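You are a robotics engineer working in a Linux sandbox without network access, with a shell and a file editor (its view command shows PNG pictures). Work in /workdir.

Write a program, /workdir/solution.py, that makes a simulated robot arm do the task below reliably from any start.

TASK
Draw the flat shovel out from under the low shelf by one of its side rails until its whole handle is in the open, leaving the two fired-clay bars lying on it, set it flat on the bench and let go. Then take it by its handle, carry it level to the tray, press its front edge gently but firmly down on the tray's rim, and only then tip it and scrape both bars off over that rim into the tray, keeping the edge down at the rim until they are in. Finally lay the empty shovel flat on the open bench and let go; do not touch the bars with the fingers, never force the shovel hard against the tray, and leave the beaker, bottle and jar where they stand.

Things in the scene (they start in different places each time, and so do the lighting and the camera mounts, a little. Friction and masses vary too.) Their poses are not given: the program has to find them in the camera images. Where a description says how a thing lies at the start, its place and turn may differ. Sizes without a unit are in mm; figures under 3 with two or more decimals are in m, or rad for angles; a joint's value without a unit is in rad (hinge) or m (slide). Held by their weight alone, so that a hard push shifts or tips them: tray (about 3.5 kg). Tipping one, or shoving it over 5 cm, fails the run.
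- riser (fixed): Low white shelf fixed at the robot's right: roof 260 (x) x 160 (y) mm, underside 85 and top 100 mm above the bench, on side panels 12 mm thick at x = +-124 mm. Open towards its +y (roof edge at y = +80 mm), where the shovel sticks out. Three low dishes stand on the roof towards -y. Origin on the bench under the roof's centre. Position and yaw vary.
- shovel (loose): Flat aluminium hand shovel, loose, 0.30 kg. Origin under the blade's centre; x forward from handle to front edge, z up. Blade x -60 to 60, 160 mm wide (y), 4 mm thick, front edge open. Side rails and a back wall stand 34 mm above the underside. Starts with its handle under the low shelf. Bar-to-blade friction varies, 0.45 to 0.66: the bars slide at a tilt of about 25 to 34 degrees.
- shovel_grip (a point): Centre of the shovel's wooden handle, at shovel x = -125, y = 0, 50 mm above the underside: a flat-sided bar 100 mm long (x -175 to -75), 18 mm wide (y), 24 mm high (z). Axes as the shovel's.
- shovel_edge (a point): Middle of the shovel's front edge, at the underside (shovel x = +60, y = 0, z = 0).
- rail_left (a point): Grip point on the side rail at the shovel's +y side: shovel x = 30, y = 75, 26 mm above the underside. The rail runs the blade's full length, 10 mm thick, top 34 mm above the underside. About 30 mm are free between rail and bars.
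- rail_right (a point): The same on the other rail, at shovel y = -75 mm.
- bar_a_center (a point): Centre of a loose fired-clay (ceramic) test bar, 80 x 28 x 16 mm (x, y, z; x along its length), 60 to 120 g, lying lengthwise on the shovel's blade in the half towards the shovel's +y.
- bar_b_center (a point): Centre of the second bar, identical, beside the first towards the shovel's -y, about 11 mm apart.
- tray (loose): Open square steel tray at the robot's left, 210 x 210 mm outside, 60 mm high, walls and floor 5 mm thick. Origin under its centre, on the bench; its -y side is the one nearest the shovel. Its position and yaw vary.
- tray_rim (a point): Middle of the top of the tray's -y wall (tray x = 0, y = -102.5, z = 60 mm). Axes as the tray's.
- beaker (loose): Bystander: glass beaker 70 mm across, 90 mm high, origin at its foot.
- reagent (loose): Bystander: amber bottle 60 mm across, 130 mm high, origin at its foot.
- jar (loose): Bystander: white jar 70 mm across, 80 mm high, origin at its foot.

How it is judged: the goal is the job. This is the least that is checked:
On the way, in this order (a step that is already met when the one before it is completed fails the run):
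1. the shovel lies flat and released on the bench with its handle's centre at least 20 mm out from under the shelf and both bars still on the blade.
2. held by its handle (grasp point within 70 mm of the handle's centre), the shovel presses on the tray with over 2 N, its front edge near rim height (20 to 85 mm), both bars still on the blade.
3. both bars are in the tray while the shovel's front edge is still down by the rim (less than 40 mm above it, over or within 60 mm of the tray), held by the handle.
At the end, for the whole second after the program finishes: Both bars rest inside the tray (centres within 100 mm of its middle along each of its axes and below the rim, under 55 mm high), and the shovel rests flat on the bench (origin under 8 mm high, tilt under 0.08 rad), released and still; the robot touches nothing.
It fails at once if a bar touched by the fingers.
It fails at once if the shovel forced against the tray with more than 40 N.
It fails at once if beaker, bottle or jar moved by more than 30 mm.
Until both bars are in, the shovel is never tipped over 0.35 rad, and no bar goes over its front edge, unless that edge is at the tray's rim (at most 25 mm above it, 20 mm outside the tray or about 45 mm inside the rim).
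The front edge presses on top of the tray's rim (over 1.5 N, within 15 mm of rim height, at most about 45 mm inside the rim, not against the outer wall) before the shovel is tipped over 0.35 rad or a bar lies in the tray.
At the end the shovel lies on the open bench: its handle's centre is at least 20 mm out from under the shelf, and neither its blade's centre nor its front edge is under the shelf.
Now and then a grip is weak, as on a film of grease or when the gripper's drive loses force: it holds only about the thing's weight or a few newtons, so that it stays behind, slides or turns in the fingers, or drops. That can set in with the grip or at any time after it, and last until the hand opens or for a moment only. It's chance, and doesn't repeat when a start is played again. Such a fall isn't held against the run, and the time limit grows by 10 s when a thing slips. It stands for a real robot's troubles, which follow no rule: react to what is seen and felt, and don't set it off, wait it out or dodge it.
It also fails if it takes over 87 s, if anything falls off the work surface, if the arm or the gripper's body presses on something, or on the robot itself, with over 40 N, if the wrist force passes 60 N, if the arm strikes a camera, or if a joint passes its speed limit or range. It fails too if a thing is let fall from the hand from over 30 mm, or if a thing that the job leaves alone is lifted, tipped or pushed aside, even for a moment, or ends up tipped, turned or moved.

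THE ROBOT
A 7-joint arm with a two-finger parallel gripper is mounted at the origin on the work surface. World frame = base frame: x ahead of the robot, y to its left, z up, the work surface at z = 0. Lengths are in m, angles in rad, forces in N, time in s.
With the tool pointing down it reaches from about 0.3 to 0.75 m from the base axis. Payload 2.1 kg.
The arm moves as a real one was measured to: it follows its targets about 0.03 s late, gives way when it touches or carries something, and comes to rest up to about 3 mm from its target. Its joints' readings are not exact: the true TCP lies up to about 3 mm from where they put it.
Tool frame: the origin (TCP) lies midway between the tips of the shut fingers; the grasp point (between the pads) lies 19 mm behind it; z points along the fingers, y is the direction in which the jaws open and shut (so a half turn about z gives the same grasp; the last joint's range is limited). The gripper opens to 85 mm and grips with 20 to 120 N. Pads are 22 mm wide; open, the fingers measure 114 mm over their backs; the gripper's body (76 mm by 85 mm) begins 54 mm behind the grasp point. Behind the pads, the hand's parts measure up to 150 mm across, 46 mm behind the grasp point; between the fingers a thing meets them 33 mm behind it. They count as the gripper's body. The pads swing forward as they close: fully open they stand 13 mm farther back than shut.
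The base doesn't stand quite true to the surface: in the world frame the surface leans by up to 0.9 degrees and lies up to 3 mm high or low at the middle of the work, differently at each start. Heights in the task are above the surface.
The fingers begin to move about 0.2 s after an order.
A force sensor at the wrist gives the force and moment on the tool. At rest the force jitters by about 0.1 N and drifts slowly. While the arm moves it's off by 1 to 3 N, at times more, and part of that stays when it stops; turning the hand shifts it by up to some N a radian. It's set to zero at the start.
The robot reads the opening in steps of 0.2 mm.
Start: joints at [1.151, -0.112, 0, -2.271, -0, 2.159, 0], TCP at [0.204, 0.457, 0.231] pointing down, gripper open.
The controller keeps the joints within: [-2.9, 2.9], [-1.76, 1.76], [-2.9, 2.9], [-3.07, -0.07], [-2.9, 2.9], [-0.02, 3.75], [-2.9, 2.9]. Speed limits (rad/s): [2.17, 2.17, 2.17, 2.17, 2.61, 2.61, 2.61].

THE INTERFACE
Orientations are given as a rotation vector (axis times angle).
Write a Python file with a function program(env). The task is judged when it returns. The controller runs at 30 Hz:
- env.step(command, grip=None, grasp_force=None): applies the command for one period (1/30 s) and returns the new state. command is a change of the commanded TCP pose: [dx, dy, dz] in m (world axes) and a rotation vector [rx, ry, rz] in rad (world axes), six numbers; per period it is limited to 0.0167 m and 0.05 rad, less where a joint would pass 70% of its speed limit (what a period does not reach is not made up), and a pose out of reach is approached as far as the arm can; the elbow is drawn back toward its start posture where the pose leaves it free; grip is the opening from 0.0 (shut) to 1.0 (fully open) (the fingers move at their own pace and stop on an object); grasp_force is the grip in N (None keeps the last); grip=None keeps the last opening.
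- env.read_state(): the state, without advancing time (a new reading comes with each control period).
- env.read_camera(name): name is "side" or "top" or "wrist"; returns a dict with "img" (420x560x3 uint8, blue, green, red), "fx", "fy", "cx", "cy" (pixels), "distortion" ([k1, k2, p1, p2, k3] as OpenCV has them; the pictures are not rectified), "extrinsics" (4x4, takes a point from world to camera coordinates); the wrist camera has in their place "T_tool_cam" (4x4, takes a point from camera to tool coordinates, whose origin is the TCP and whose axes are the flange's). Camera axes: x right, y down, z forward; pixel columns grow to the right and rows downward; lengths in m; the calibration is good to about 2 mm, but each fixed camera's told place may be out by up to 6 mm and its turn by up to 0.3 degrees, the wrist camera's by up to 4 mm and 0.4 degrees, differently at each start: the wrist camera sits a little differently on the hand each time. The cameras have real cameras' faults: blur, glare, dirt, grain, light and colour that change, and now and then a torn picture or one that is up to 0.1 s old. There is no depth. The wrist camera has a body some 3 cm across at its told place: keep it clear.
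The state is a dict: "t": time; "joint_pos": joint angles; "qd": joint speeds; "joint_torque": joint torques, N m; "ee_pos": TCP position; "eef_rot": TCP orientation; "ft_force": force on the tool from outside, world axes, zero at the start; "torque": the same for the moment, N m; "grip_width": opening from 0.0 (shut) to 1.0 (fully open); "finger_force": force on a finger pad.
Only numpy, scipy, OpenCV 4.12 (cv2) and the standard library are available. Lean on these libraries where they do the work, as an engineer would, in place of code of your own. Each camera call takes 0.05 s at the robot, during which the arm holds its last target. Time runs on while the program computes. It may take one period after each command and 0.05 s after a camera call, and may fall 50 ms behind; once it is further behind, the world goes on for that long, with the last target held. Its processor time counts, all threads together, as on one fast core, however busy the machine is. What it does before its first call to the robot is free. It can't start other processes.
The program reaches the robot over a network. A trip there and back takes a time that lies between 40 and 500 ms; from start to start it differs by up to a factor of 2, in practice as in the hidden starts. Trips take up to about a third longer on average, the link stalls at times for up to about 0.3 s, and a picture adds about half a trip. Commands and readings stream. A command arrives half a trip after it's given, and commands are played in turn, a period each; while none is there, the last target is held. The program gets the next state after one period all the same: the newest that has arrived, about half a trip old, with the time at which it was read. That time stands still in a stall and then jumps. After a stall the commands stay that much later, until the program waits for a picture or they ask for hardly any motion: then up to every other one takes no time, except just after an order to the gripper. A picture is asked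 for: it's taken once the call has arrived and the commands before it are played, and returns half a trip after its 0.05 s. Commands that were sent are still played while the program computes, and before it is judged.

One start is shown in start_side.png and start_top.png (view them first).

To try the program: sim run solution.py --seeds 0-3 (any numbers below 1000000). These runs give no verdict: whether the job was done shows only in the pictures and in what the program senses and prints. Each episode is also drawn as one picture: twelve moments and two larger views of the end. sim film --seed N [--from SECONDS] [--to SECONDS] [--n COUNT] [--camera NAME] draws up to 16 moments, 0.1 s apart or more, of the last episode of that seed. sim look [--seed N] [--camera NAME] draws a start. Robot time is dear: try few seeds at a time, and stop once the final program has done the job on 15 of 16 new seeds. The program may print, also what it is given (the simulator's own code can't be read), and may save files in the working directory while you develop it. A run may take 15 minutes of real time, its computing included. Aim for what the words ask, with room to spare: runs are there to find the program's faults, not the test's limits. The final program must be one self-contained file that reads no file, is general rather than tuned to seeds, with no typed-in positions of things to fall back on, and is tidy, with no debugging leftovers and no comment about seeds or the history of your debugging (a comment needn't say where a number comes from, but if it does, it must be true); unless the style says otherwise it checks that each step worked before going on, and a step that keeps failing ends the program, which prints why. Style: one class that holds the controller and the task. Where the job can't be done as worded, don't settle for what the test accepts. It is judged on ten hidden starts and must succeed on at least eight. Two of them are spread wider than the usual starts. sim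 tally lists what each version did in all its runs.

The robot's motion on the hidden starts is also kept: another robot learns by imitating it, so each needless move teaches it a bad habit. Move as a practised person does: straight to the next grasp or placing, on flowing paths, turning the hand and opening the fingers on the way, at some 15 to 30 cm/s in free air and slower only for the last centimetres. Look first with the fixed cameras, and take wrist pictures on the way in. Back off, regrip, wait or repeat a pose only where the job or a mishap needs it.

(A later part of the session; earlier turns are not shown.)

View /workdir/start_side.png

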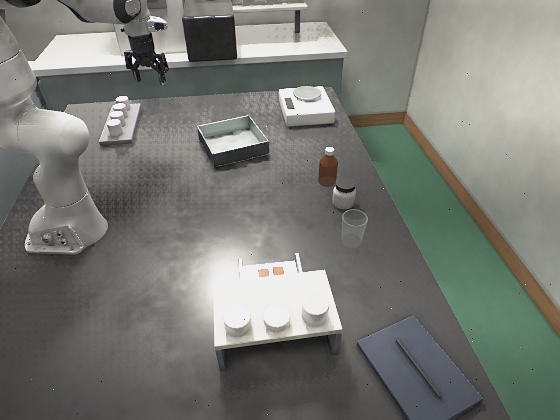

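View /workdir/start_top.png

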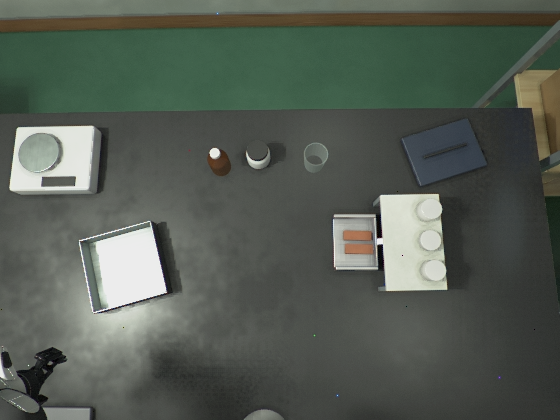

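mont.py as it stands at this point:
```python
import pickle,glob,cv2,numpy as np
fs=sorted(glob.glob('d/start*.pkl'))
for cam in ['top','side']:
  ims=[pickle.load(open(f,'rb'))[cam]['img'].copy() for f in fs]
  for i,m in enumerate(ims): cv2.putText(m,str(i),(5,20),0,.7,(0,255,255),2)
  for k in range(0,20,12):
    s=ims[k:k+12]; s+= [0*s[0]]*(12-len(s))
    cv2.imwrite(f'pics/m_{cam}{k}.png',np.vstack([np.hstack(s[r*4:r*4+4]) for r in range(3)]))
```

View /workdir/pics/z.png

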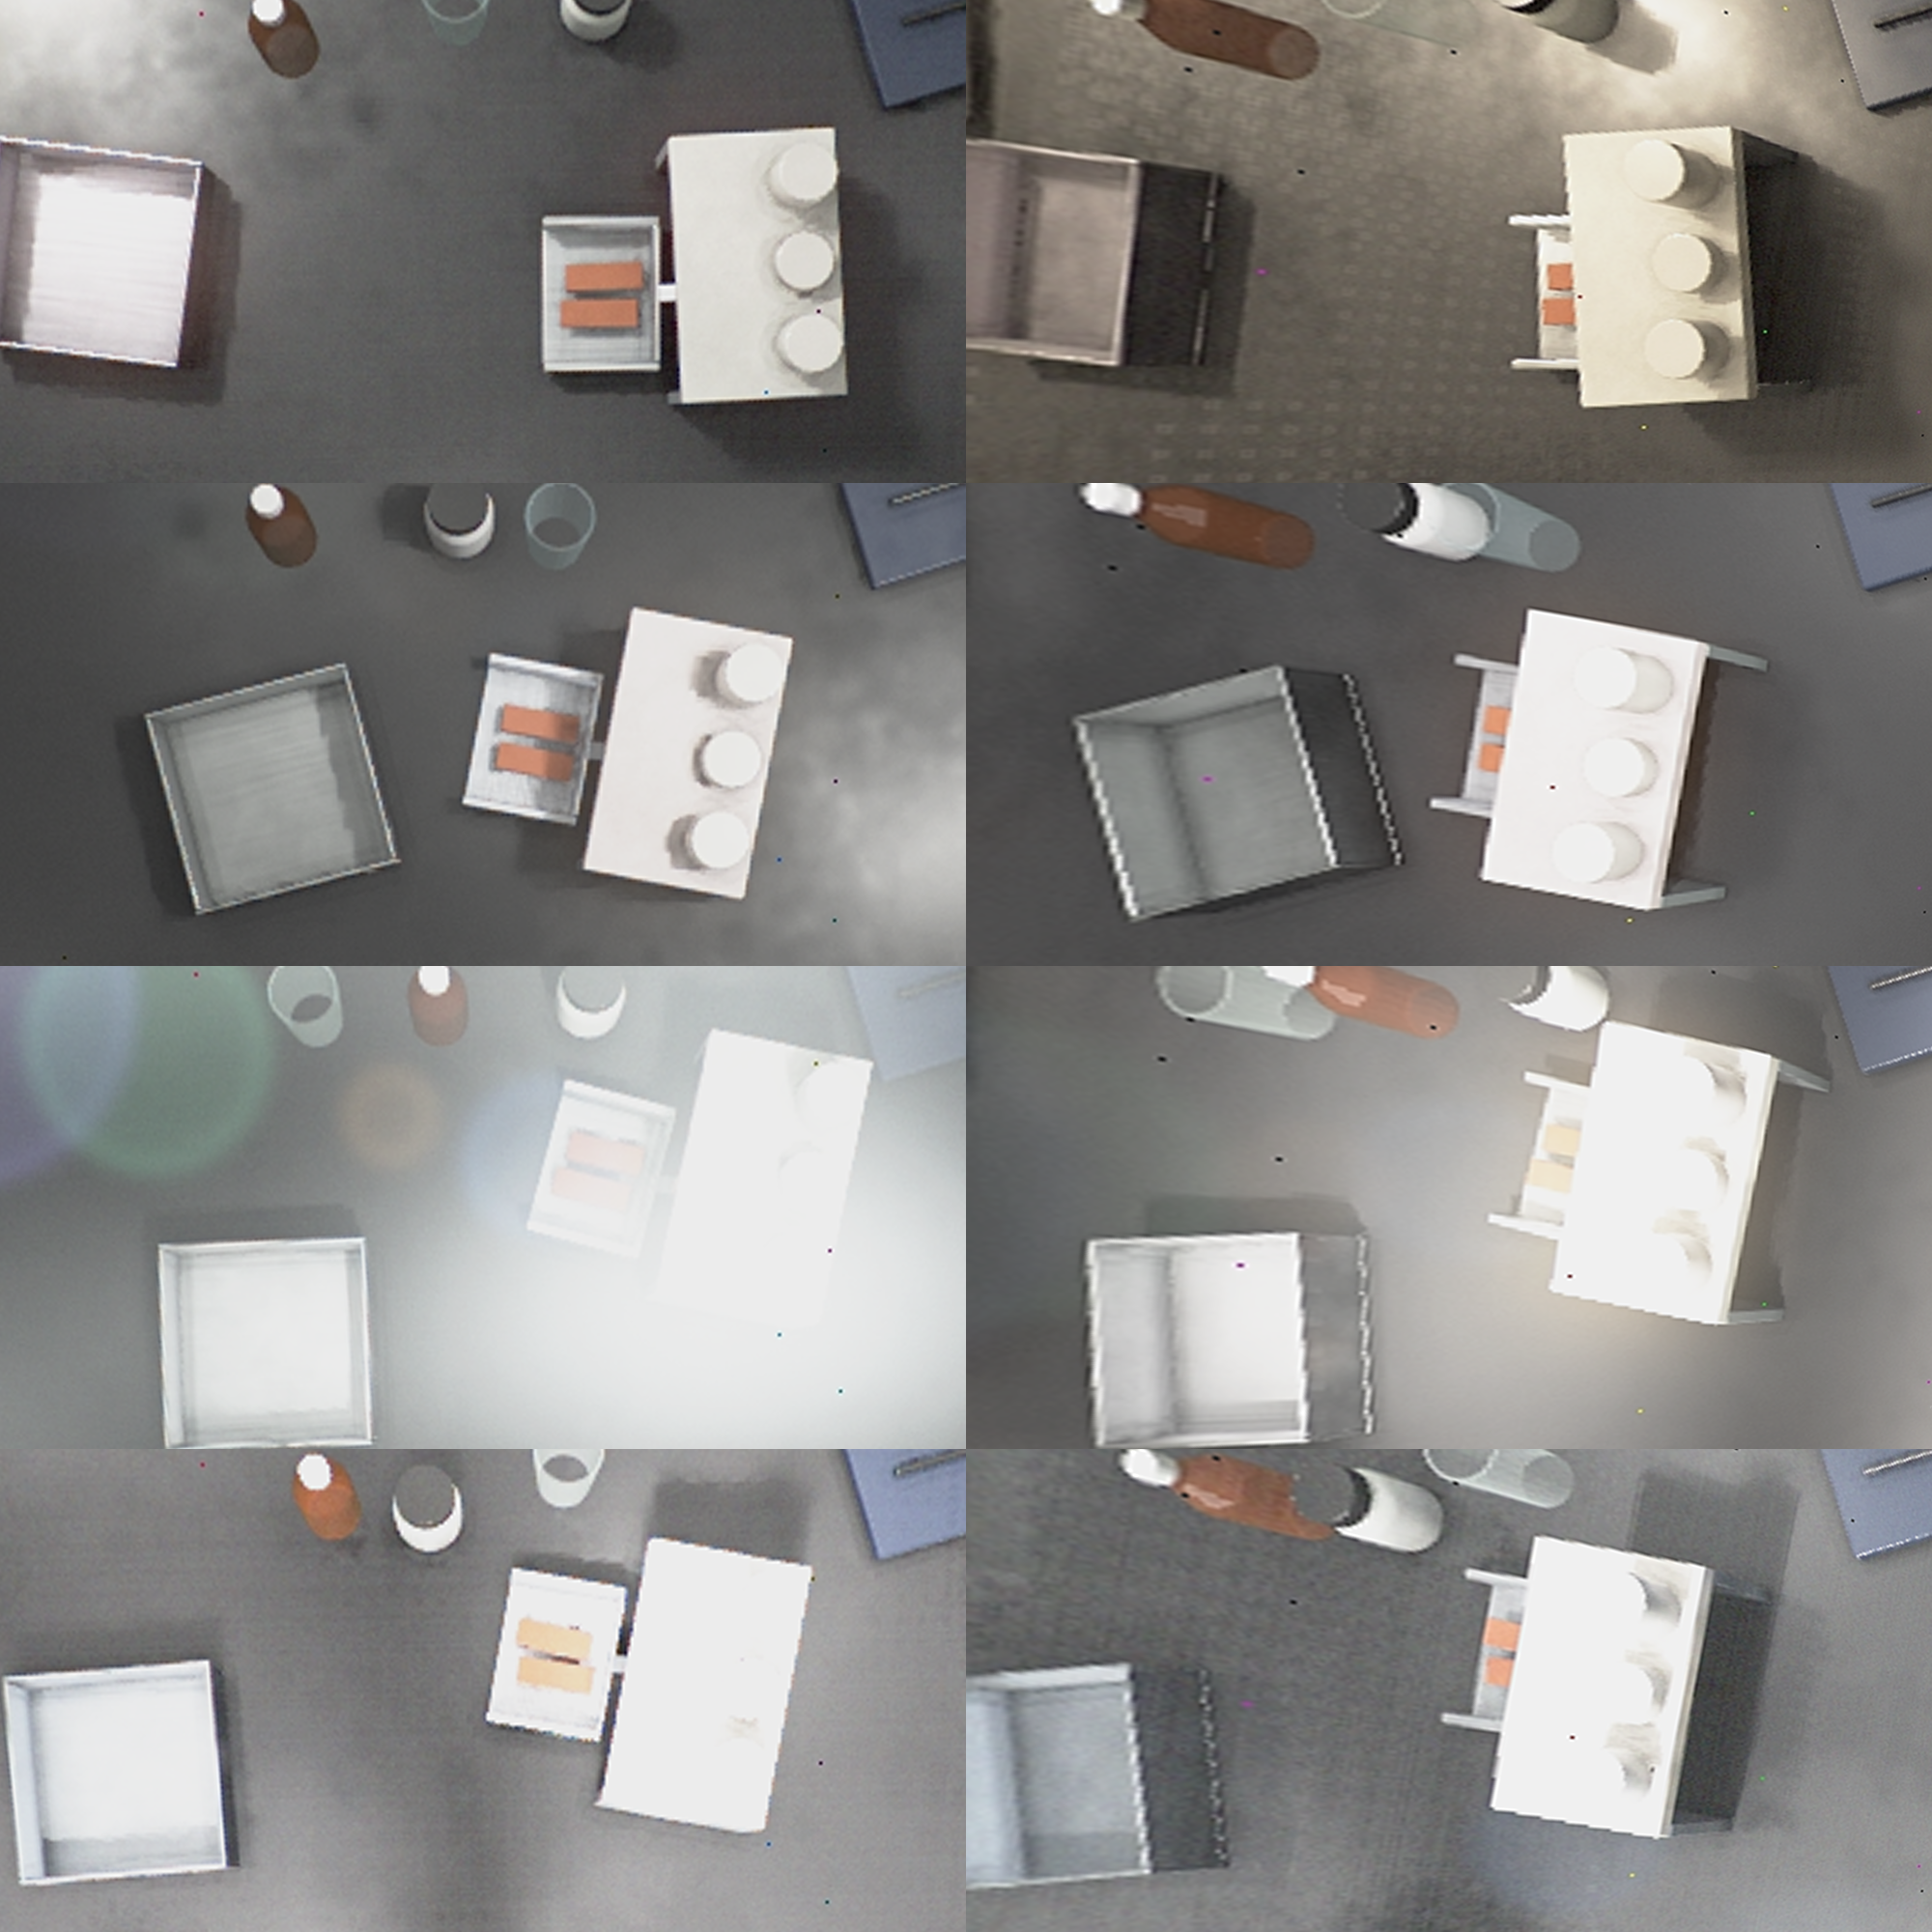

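```bash
cd /workdir; cat > vis.py <<'E'
import cv2
import numpy as np
from scipy.spatial.transform import Rotation

# Solids are lists of boxes (x0, x1, y0, y1, z0, z1) in their own frames.
SHELF = np.array([[-130, 130, -80, 80, 85, 100], [-130, -118, -80, 80, 0, 85],
                  [118, 130, -80, 80, 0, 85]]) / 1e3
SHOVEL = np.array([[-60, 60, -80, 80, 0, 4], [-60, 60, 70, 80, 0, 34], [-60, 60, -80, -70, 0, 34],
                   [-60, -54, -80, 80, 0, 34], [-175, -75, -9, 9, 38, 62]]) / 1e3
TRAY = np.array([[-105, 105, -105, 105, 0, 5], [-105, 105, -105, -100, 0, 60], [-105, 105, 100, 105, 0, 60],
                 [-105, -100, -105, 105, 0, 60], [100, 105, -105, 105, 0, 60]]) / 1e3
HAND = np.array([[-13, 13, -60, 60, -45, 2], [-22, 22, -75, 75, -110, -40], [-42, 42, -45, 45, -400, -70]]) / 1e3
BYSTANDERS = {"beaker": [(0.035, 0.09), (0.035, 0.0)], "jar": [(0.033, 0.08), (0.035, 0.0)],
              "bottle": [(0.014, 0.13), (0.03, 0.09), (0.03, 0.0)]}
CELL = 0.004
AREA = (0.15, 0.98, -0.72, 0.68)

class V:
    def __init__(self):
        self.edges = {"shelf": self.creases(SHELF, .012), "shovel": self.creases(SHOVEL, .006), "tray": self.creases(TRAY, .012)}

    @staticmethod
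    def pose(xyz=(0, 0, 0), yaw=0.0, pitch=0.0):
        T = np.eye(4)
        T[:3, :3] = Rotation.from_euler("ZY", [yaw, pitch]).as_matrix()
        T[:3, 3] = xyz
        return T

    @staticmethod
    def apply(T, points):
        return np.asarray(points) @ T[:3, :3].T + T[:3, 3]

    @staticmethod
    def yaw(T):
        return np.arctan2(T[1, 0], T[0, 0])

    @staticmethod
    def creases(boxes, spacing):
        """Points along the outer edges of a solid, with the edges' directions."""
        points, along = [], []
        for box in boxes.reshape(-1, 3, 2):
            for a in range(3):
                b, c = (a + 1) % 3, (a + 2) % 3
                n = max(1, round(np.ptp(box[a]) / spacing))
                for u in box[b]:
                    for v in box[c]:
                        p = np.empty((n, 3))
                        p[:, a], p[:, b], p[:, c] = box[a, 0] + (np.arange(n) + .5) / n * np.ptp(box[a]), u, v
                        filled = 0
                        for du, dv in ((1, 1), (1, -1), (-1, 1), (-1, -1)):
                            q = (p + 2e-4 * (du * np.eye(3)[b] + dv * np.eye(3)[c]))[:, None]
                            filled = filled + ((q > boxes[:, ::2]) & (q < boxes[:, 1::2])).all(2).any(1)
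                        points += list(p[filled == 1])
                        along += [np.eye(3)[a]] * int((filled == 1).sum())
        _, first = np.unique(np.round(points, 4), axis=0, return_index=True)
        return np.array(points)[first], np.array(along)[first]

    def view(self, shot, tool=None):
        to_cam = np.linalg.inv(tool @ shot["T_tool_cam"]) if "T_tool_cam" in shot else np.array(shot["extrinsics"])
        img = cv2.GaussianBlur(shot["img"].astype(np.float32), (0, 0), 0.7)
        return {"img": img, "to_cam": to_cam, "eye": np.linalg.inv(to_cam)[:3, 3], "tool": tool,
                "K": np.array([[shot["fx"], 0, shot["cx"]], [0, shot["fy"], shot["cy"]], [0, 0, 1]]),
                "dist": np.array(shot["distortion"], float),
                "grain": max(0.6, 1.5 * float(np.median(np.abs(np.diff(img[::4, :, 1], axis=1)))), 1.5 * float(np.median(np.abs(np.diff(img[:, ::4, 1], axis=0)))))}

    def project(self, view, points):
        p = self.apply(view["to_cam"], points)
        p[:, 2] = np.maximum(p[:, 2], 0.01)
        return cv2.projectPoints(p, np.zeros(3), np.zeros(3), view["K"], view["dist"])[0][:, 0]

    def edge_field(self, view, z):
        """Edge directions (as doubled angles) on a plan of the bench at height z."""
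        x, y = np.meshgrid(np.arange(*AREA[:2], CELL), np.arange(*AREA[2:], CELL), indexing="ij")
        xs, ys = cv2.resize(x, (30, 20)), cv2.resize(y, (30, 20))
        if "flat" not in view:
            view["flat"] = cv2.undistort(view["img"], view["K"], view["dist"])
            view["mask"] = cv2.erode((view["flat"].min(2) > 0).astype(np.float32), np.ones((7, 7)), borderValue=0)
        plan = np.array([[0, CELL, AREA[0]], [CELL, 0, AREA[2]], [0, 0, z], [0, 0, 1]])
        H = view["K"] @ view["to_cam"][:3] @ plan
        flags = cv2.INTER_LINEAR | cv2.WARP_INVERSE_MAP
        img = cv2.warpPerspective(view["flat"], H, x.shape[::-1], flags=flags)
        mask = cv2.warpPerspective(view["mask"], H, x.shape[::-1], flags=flags)
        gx, gy = cv2.Sobel(img, -1, 0, 1, scale=1 / 8), cv2.Sobel(img, -1, 1, 0, scale=1 / 8)
        mean = np.full((1, 3), 1 / 3, np.float32)
        xx, yy, xy = (cv2.transform(m, mean) for m in (gx * gx, gy * gy, gx * gy))
        gain = mask / (xx + yy + (2.5 * view["grain"]) ** 2)
        return np.dstack([(xx - yy) * gain, 2 * xy * gain])

    @staticmethod
    def outline_match(field, points, normals):
        """How well an outline (points and their normals' angles) fits at each cell of an edge field."""
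        half = int(np.abs(points).max() / CELL) + 2
        kernel = np.zeros((2 * half + 1, 2 * half + 1, 2), np.float32)
        np.add.at(kernel, tuple(np.rint(points / CELL).astype(int).T + half),
                  np.c_[np.cos(2 * normals), np.sin(2 * normals)] / len(points))
        return sum(cv2.filter2D(field[..., k], -1, kernel[..., k], borderType=cv2.BORDER_CONSTANT) for k in (0, 1))

    def find_rectangle(self, views, size, z, yaws, bounds, count=3):
        field = sum(cv2.GaussianBlur(self.edge_field(v, z), (0, 0), 1.2) for v in views)
        lo = np.maximum(((np.array(bounds[::2]) - AREA[::2]) / CELL).astype(int), 0)
        hi = ((np.array(bounds[1::2]) - AREA[::2]) / CELL).astype(int)
        field = field[lo[0]:hi[0], lo[1]:hi[1]]
        s, one = np.linspace(-.5, .5, 60), np.full(60, .5)
        outline = np.vstack([np.c_[one, s], np.c_[-one, s], np.c_[s, one], np.c_[s, -one]]) * size
        normals = np.repeat([0, np.pi / 2], 120)
        scores = np.array([self.outline_match(field, outline @ self.pose(yaw=a)[:2, :2].T, normals + a) for a in yaws])
        best, found = scores.max(0), []
        for _ in range(count):
            i, j = np.unravel_index(best.argmax(), best.shape)
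            found.append(self.pose([*(AREA[::2] + (lo + (i, j)) * CELL), 0], yaws[scores[:, i, j].argmax()]))
            cv2.circle(best, (int(j), int(i)), 5, -1.0, -1)
        return found

    def hidden(self, eye, points, solids):
        """Which of the points lie behind one of the solids [(boxes, pose)], seen from the eye."""
        out = np.zeros(len(points), bool)
        for boxes, T in solids:
            inv = np.linalg.inv(T)
            p = self.apply(inv, points)[:, None]
            ray = self.apply(inv, eye) - p + 1e-9
            a, b = (boxes[:, ::2] + 2e-4 - p) / ray, (boxes[:, 1::2] - 2e-4 - p) / ray
            near, far = np.minimum(a, b).max(2), np.maximum(a, b).min(2)
            out |= ((near < far) & (far > 0) & (near < 1)).any(1)
        return out

    def profiles(self, view, name, T, solids, reach):
        """Edge strength across each visible model edge, and how a change of pose shifts that edge."""
        points, along = self.edges[name]
        points, along = self.apply(T, points), along @ T[:3, :3].T
        uv = self.project(view, points)
        h, w = view["img"].shape[:2]
        keep = ((uv > 4) & (uv < (w - 5, h - 5))).all(1) & ~self.hidden(view["eye"], points, solids)
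        if keep.sum() < 20:
            return None
        points, along, uv = points[keep], along[keep], uv[keep]
        flow = np.stack([(self.project(view, points + 1e-4 * e) - uv) / 1e-4 for e in np.eye(3)], 2)
        tangent = np.einsum("nij,nj->ni", flow, along)
        length = np.linalg.norm(tangent, axis=1, keepdims=True) + 1e-9
        tangent /= length
        normal = tangent[:, ::-1] * (1, -1)
        shift = np.einsum("ni,nij->nj", normal, flow)
        J = np.hstack([shift, np.cross(points - T[:3, 3], shift)])
        span = int(2 * reach * np.median(np.linalg.norm(shift, axis=1))) + 10
        line = uv[:, None] + np.arange(-span - 1, span + 2)[None, :, None] / 2 * normal[:, None]
        strip = sum(cv2.remap(view["img"], (line + d * tangent[:, None]).astype(np.float32), None, cv2.INTER_LINEAR,
                              borderMode=cv2.BORDER_REPLICATE) for d in (-1.5, 0, 1.5)) / 3
        slope = np.sqrt(((strip[:, 2:] - strip[:, :-2]) ** 2).mean(2))
        local = cv2.dilate(slope, np.ones((1, 9)))
        strength = slope ** 2 / (local ** 2 + (3 * view["grain"]) ** 2)
        weight = np.minimum(1, length / np.median(length))
        return strength * weight, J, span

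    def fit(self, views, name, boxes, T, others=(), reach=0.016, turn=0.08, free=(0, 1, 5)):
        """Fits a solid's edges to the pictures. Returns its pose and a score from 0 (noise) to 1."""
        free, score = list(free), 0.0
        for stage in range(3):
            tables = [self.profiles(v, name, T, [(boxes, T), (HAND, v["tool"]), *others], (reach + turn * .08) if stage == 0 else .003)
                      for v in views]
            tables = [t for t in tables if t]
            if not tables:
                return T, 0.0
            d = np.zeros(6)
            if stage == 0:
                steps = np.linspace(-1, 1, 13)
                grid = np.zeros((13 * 13 * 7, 6))
                grid[:, [0, 1, 5]] = np.stack(np.meshgrid(steps * reach, steps * reach, steps[::2] * turn), -1).reshape(-1, 3)
                total = 0
                for strength, J, span in tables:
                    soft = cv2.GaussianBlur(strength[::2], (0, 1), max(1.0, (span - 10) / 12))
                    at = np.clip(J[::2] @ grid.T * 2 + span + .5, 0, 2 * span).astype(int)
                    total = total + np.take_along_axis(soft, at, 1).sum(0)
                d = grid[total.argmax()].copy()
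            for sigma in [(2.5, 2, 2), (2, 1.5, 1.5, 1.2), (1.2, 1, 1, 1)][stage]:
                A, b, peak, base, n = np.diag([1e4] * 3 + [1e2] * 3), np.zeros(6), 0, 0, 0
                for strength, J, span in tables:
                    off = np.arange(-span, span + 1) / 2 - (J @ d)[:, None]
                    bell = np.exp(-.5 * (off / sigma) ** 2)
                    mass = (strength * bell).sum(1) / (5 * sigma)
                    pull = (strength * bell * off).sum(1) / (5 * sigma)
                    A, b = A + (J.T * mass) @ J, b + J.T @ pull
                    peak, n = peak + (strength * (np.abs(off) <= 1)).max(1).sum(), n + len(J)
                d[free] += 1.4 * np.linalg.solve(A[np.ix_(free, free)], b[free])
                score = peak / n
            T = T.copy()
            T[:3, :3] = Rotation.from_rotvec(d[3:]).as_matrix() @ T[:3, :3]
            T[:3, 3] += d[:3]
        return T, score

    def find_bystanders(self, views, shelf):
        angles = np.linspace(0, 2 * np.pi, 60, endpoint=False)
        circle, found, fields = np.c_[np.cos(angles), np.sin(angles)], [], {}
        maps=[]
        for rings in BYSTANDERS.values():
            score=0
            for r, z in rings:
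                if z not in fields:
                    fields[z] = [self.edge_field(v, z) for v in views]
                score = score + self.outline_match(fields[z][0], r * circle, angles) + cv2.dilate(self.outline_match(fields[z][1], r * circle, angles),np.ones((5,5)))
            maps.append(score/len(rings))
        return maps
E
cat > t1.py <<'E'
import pickle,glob,time
from vis import *
cv2.setNumThreads(1)
fs=sorted(glob.glob('d/start*.pkl'));v=V();ims=[];mm=[]
def draw(im,view,name,T,sol,col):
    p=v.apply(T,v.edges[name][0]);p=p[~v.hidden(view['eye'],p,sol)]
    for u in v.project(view,p): cv2.circle(im,tuple(np.int32((u+.5)*2)),1,col,-1)
f3=lambda T:'%6.1f %6.1f %6.1f'%(T[0,3]*1e3,T[1,3]*1e3,np.degrees(v.yaw(T)))
for i,f in enumerate(fs):
    d=pickle.load(open(f,'rb'));t=time.time()
    tool=np.eye(4);tool[:3,:3]=Rotation.from_rotvec(d['s']['eef_rot']).as_matrix();tool[:3,3]=d['s']['ee_pos']
    vs=[v.view(d[c],tool) for c in ['top','side']]
    yaws=np.arange(-.6,.61,.06);out={}
    for name,box,size,z,b in [('shelf',SHELF,(.26,.16),.1,(.15,.95,-.72,.05)),('tray',TRAY,(.205,.205),.06,(.15,.95,-.1,.68))]:
        c=v.find_rectangle(vs,size,z,yaws,b,1)[0]
        out[name]=[v.fit([w],name,box,c) for w in vs]
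    t1=time.time()
    sh=out['shelf'][0][0];g=sh@v.pose([0,.15,0],np.pi/2)
    c=v.find_rectangle(vs[:1],(.12,.16),.025,v.yaw(g)+np.arange(-.35,.36,.07),(g[0,3]-.16,g[0,3]+.16,g[1,3]-.11,g[1,3]+.14),1)[0]
    out['shovel']=[v.fit([w],'shovel',SHOVEL,c,[(SHELF,s[0])]) for w,s in zip(vs,out['shelf'])]
    t2=time.time()
    m=v.find_bystanders(vs,sh);t3=time.time()
    print(i,'t %.2f %.2f %.2f'%(t1-t,t2-t1,t3-t2),'g %.1f'%vs[0]['grain'],*['| %s %.2f %.2f d %3.0f %3.0f'%(f3(o[0][0]),o[0][1],o[1][1],*(1e3*(o[1][0]-o[0][0])[:2,3])) for o in out.values()],'rel',f3(np.linalg.inv(sh)@out['shovel'][0][0]))
    im=cv2.resize(d['top']['img'],None,fx=2,fy=2);sol=[(SHELF,sh),(TRAY,out['tray'][0][0]),(SHOVEL,out['shovel'][0][0])]
    for n in out: draw(im,vs[0],n,out[n][0][0],sol,(0,0,255))
    for k,mp in enumerate(m):
      mp=mp.copy()
      for r in range(3):
        a,b=np.unravel_index(mp.argmax(),mp.shape);u=v.project(vs[0],np.array([[AREA[0]+a*CELL,AREA[2]+b*CELL,0]]))[0]
        col=[(0,255,0),(255,255,0),(0,255,255)][k]
        cv2.circle(im,tuple(np.int32(u*2)),22+2*k,col,2 if r==0 else 1);cv2.putText(im,'%.2f'%mp.max(),tuple(np.int32(u*2+[-15,36+13*k])),0,.45,col,1);cv2.circle(mp,(int(b),int(a)),12,-1,-1)
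    ims.append(im[200:660,100:980])
for k in (0,10): cv2.imwrite(f'pics/z{k}.png',np.vstack([np.hstack(ims[k+r*2:k+r*2+2]) for r in range(5)]))
E
python3 t1.py
```

View /workdir/pics/z10.png

```text
0 t 1.85 0.19 0.57 g 0.8 |  518.4 -432.7   13.2 0.78 0.82 d   6 -14 |  528.5  256.6   -8.5 0.70 0.69 d   8   1 |  479.6 -291.7  102.1 0.69 0.90 d   4 -13 rel   -5.4  146.1   88.9
1 t 1.25 0.25 0.92 g 0.7 |  549.8 -295.2  -12.3 0.70 0.83 d  -6  -3 |  533.6  289.2   -2.9 0.56 0.61 d  -9 -11 |  592.6 -147.5   79.3 0.75 0.95 d  -7   1 rel   10.2  153.5   91.6
2 t 2.38 0.26 0.65 g 3.2 |  480.9 -382.3  -10.3 0.72 0.81 d  -1  -1 |  669.2  252.1  -10.8 0.61 0.68 d  -2   6 |  511.2 -233.6   76.0 0.69 0.80 d  -2   1 rel    3.2  151.7   86.3
3 t 1.49 0.21 0.55 g 1.2 |  516.0 -317.8    2.9 0.78 0.79 d   1  -3 |  534.9  349.8   -7.2 0.68 0.68 d   2 -11 |  496.7 -172.4   90.2 0.74 0.97 d   2  -5 rel  -12.0  146.2   87.3
4 t 1.48 0.23 0.71 g 0.7 |  506.9 -389.8   -5.2 0.75 0.70 d   1  -7 |  491.0  251.9  -15.2 0.69 0.62 d  -2   6 |  507.4 -243.9   80.7 0.74 0.83 d  -0  -1 rel  -12.9  145.4   86.0
5 t 1.90 0.36 0.69 g 0.7 |  586.7 -371.4  -10.7 0.77 0.70 d   3   1 |  549.6  197.7    3.5 0.57 0.49 d  17  19 |  616.5 -228.6   76.8 0.72 0.81 d   3   1 rel    2.7  145.9   87.5
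6 t 1.46 0.20 0.67 g 4.5 |  502.5 -432.1   -2.4 0.68 0.84 d   3   8 |  530.2  124.6   -2.1 0.64 0.66 d   6   8 |  522.7 -283.3   86.2 0.68 0.95 d   3  10 rel   14.1  149.6   88.6
7 t 1.54 0.30 0.66 g 0.7 |  515.3 -462.0   -6.7 0.71 0.80 d  -2  -1 |  500.6  197.5   16.8 0.47 0.60 d  -9  25 |  527.2 -310.3   86.1 0.72 0.93 d  -3   3 rel   -5.7  152.0   92.7
8 t 1.50 0.30 0.58 g 1.0 |  496.7 -286.7    8.4 0.76 0.80 d  -1  -3 |  363.4  367.0    4.6 0.63 0.69 d  -1  -9 |  485.6 -139.3   97.2 0.84 0.93 d  -2  -5 rel   10.7  147.5   88.7
9 t 1.35 0.25 0.69 g 5.1 |  483.5 -474.8    8.5 0.62 0.81 d  -9   1 |  515.7  336.5    8.1 0.45 0.70 d -13  -0 |  467.5 -322.1  101.6 0.59 0.85 d -10   1 rel    6.6  153.4   93.1
10 t 1.44 0.29 0.77 g 1.0 |  569.5 -324.0  -11.9 0.22 0.73 d   7   1 |  407.7  171.4    1.8 0.68 0.66 d   7  -2 |  591.0 -172.3   75.1 0.17 0.86 d   8   1 rel  -10.2  152.8   87.0
11 t 1.95 0.41 0.69 g 1.3 |  509.4 -480.6   -8.5 0.74 0.71 d  -0   6 |  793.6  598.2   -0.2 0.51 0.53 d -18  16 |  531.7 -340.3   83.7 0.72 0.90 d  -2   9 rel    1.4  142.0   92.2
12 t 1.67 0.35 0.86 g 1.4 |  452.0 -413.9   -8.1 0.74 0.78 d  -4   2 |  601.3  341.7  -11.1 0.64 0.71 d -12  -3 |  468.0 -270.2   79.0 0.69 0.88 d  -5   1 rel   -4.6  144.5   87.1
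13 t 2.25 0.20 0.57 g 2.7 |  543.7 -445.6   -5.5 0.68 0.80 d  -8  -2 |  552.5  216.1    0.1 0.64 0.64 d -10   1 |  545.9 -291.1   80.2 0.67 0.88 d  -9  -0 rel  -12.6  154.1   85.7
14 t 1.63 0.22 0.73 g 1.0 |  498.8 -416.6  -11.3 0.67 0.82 d  -2  -8 |  451.2  227.8   15.3 0.58 0.66 d  -2  -3 |  530.0 -276.8   77.3 0.71 0.71 d  -9  -5 rel    3.1  143.2   88.6
15 t 2.29 0.21 0.67 g 1.3 |  537.3 -316.8   10.5 0.76 0.81 d   0  -7 |  538.0  323.7   -6.7 0.68 0.66 d   0 -17 |  514.4 -169.9  102.2 0.75 0.81 d   1 -10 rel    4.3  148.6   91.6
16 t 1.82 0.22 0.59 g 3.4 |  510.0 -487.7   -3.1 0.67 0.83 d   4   6 |  585.0  227.1   -7.6 0.60 0.66 d   2   4 |  521.3 -345.7   89.6 0.70 0.90 d   4   6 rel    3.5  142.4   92.7
17 t 1.67 0.29 0.95 g 0.7 |  571.4 -390.2   -2.7 0.71 0.68 d   4 -11 |  544.0  252.1  -10.8 0.69 0.58 d   7  14 |  570.4 -244.0   87.9 0.76 0.90 d   3  -8 rel   -7.9  146.1   90.6
18 t 2.04 0.25 0.62 g 1.4 |  546.0 -269.0  -10.6 0.68 0.82 d  -1   5 |  462.8  321.4    4.8 0.71 0.66 d  -3  11 |  588.2 -125.7   80.0 0.65 0.93 d  -1   9 rel   15.1  148.7   90.6
19 t 1.34 0.21 0.61 g 0.6 |  512.4 -250.9  -10.8 0.71 0.87 d  -3  -7 |  483.2  165.5   14.6 0.78 0.66 d  -5  -5 |  535.6 -101.5   79.3 0.76 0.93 d  -2  -5 rel   -5.3  151.1   90.2
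```

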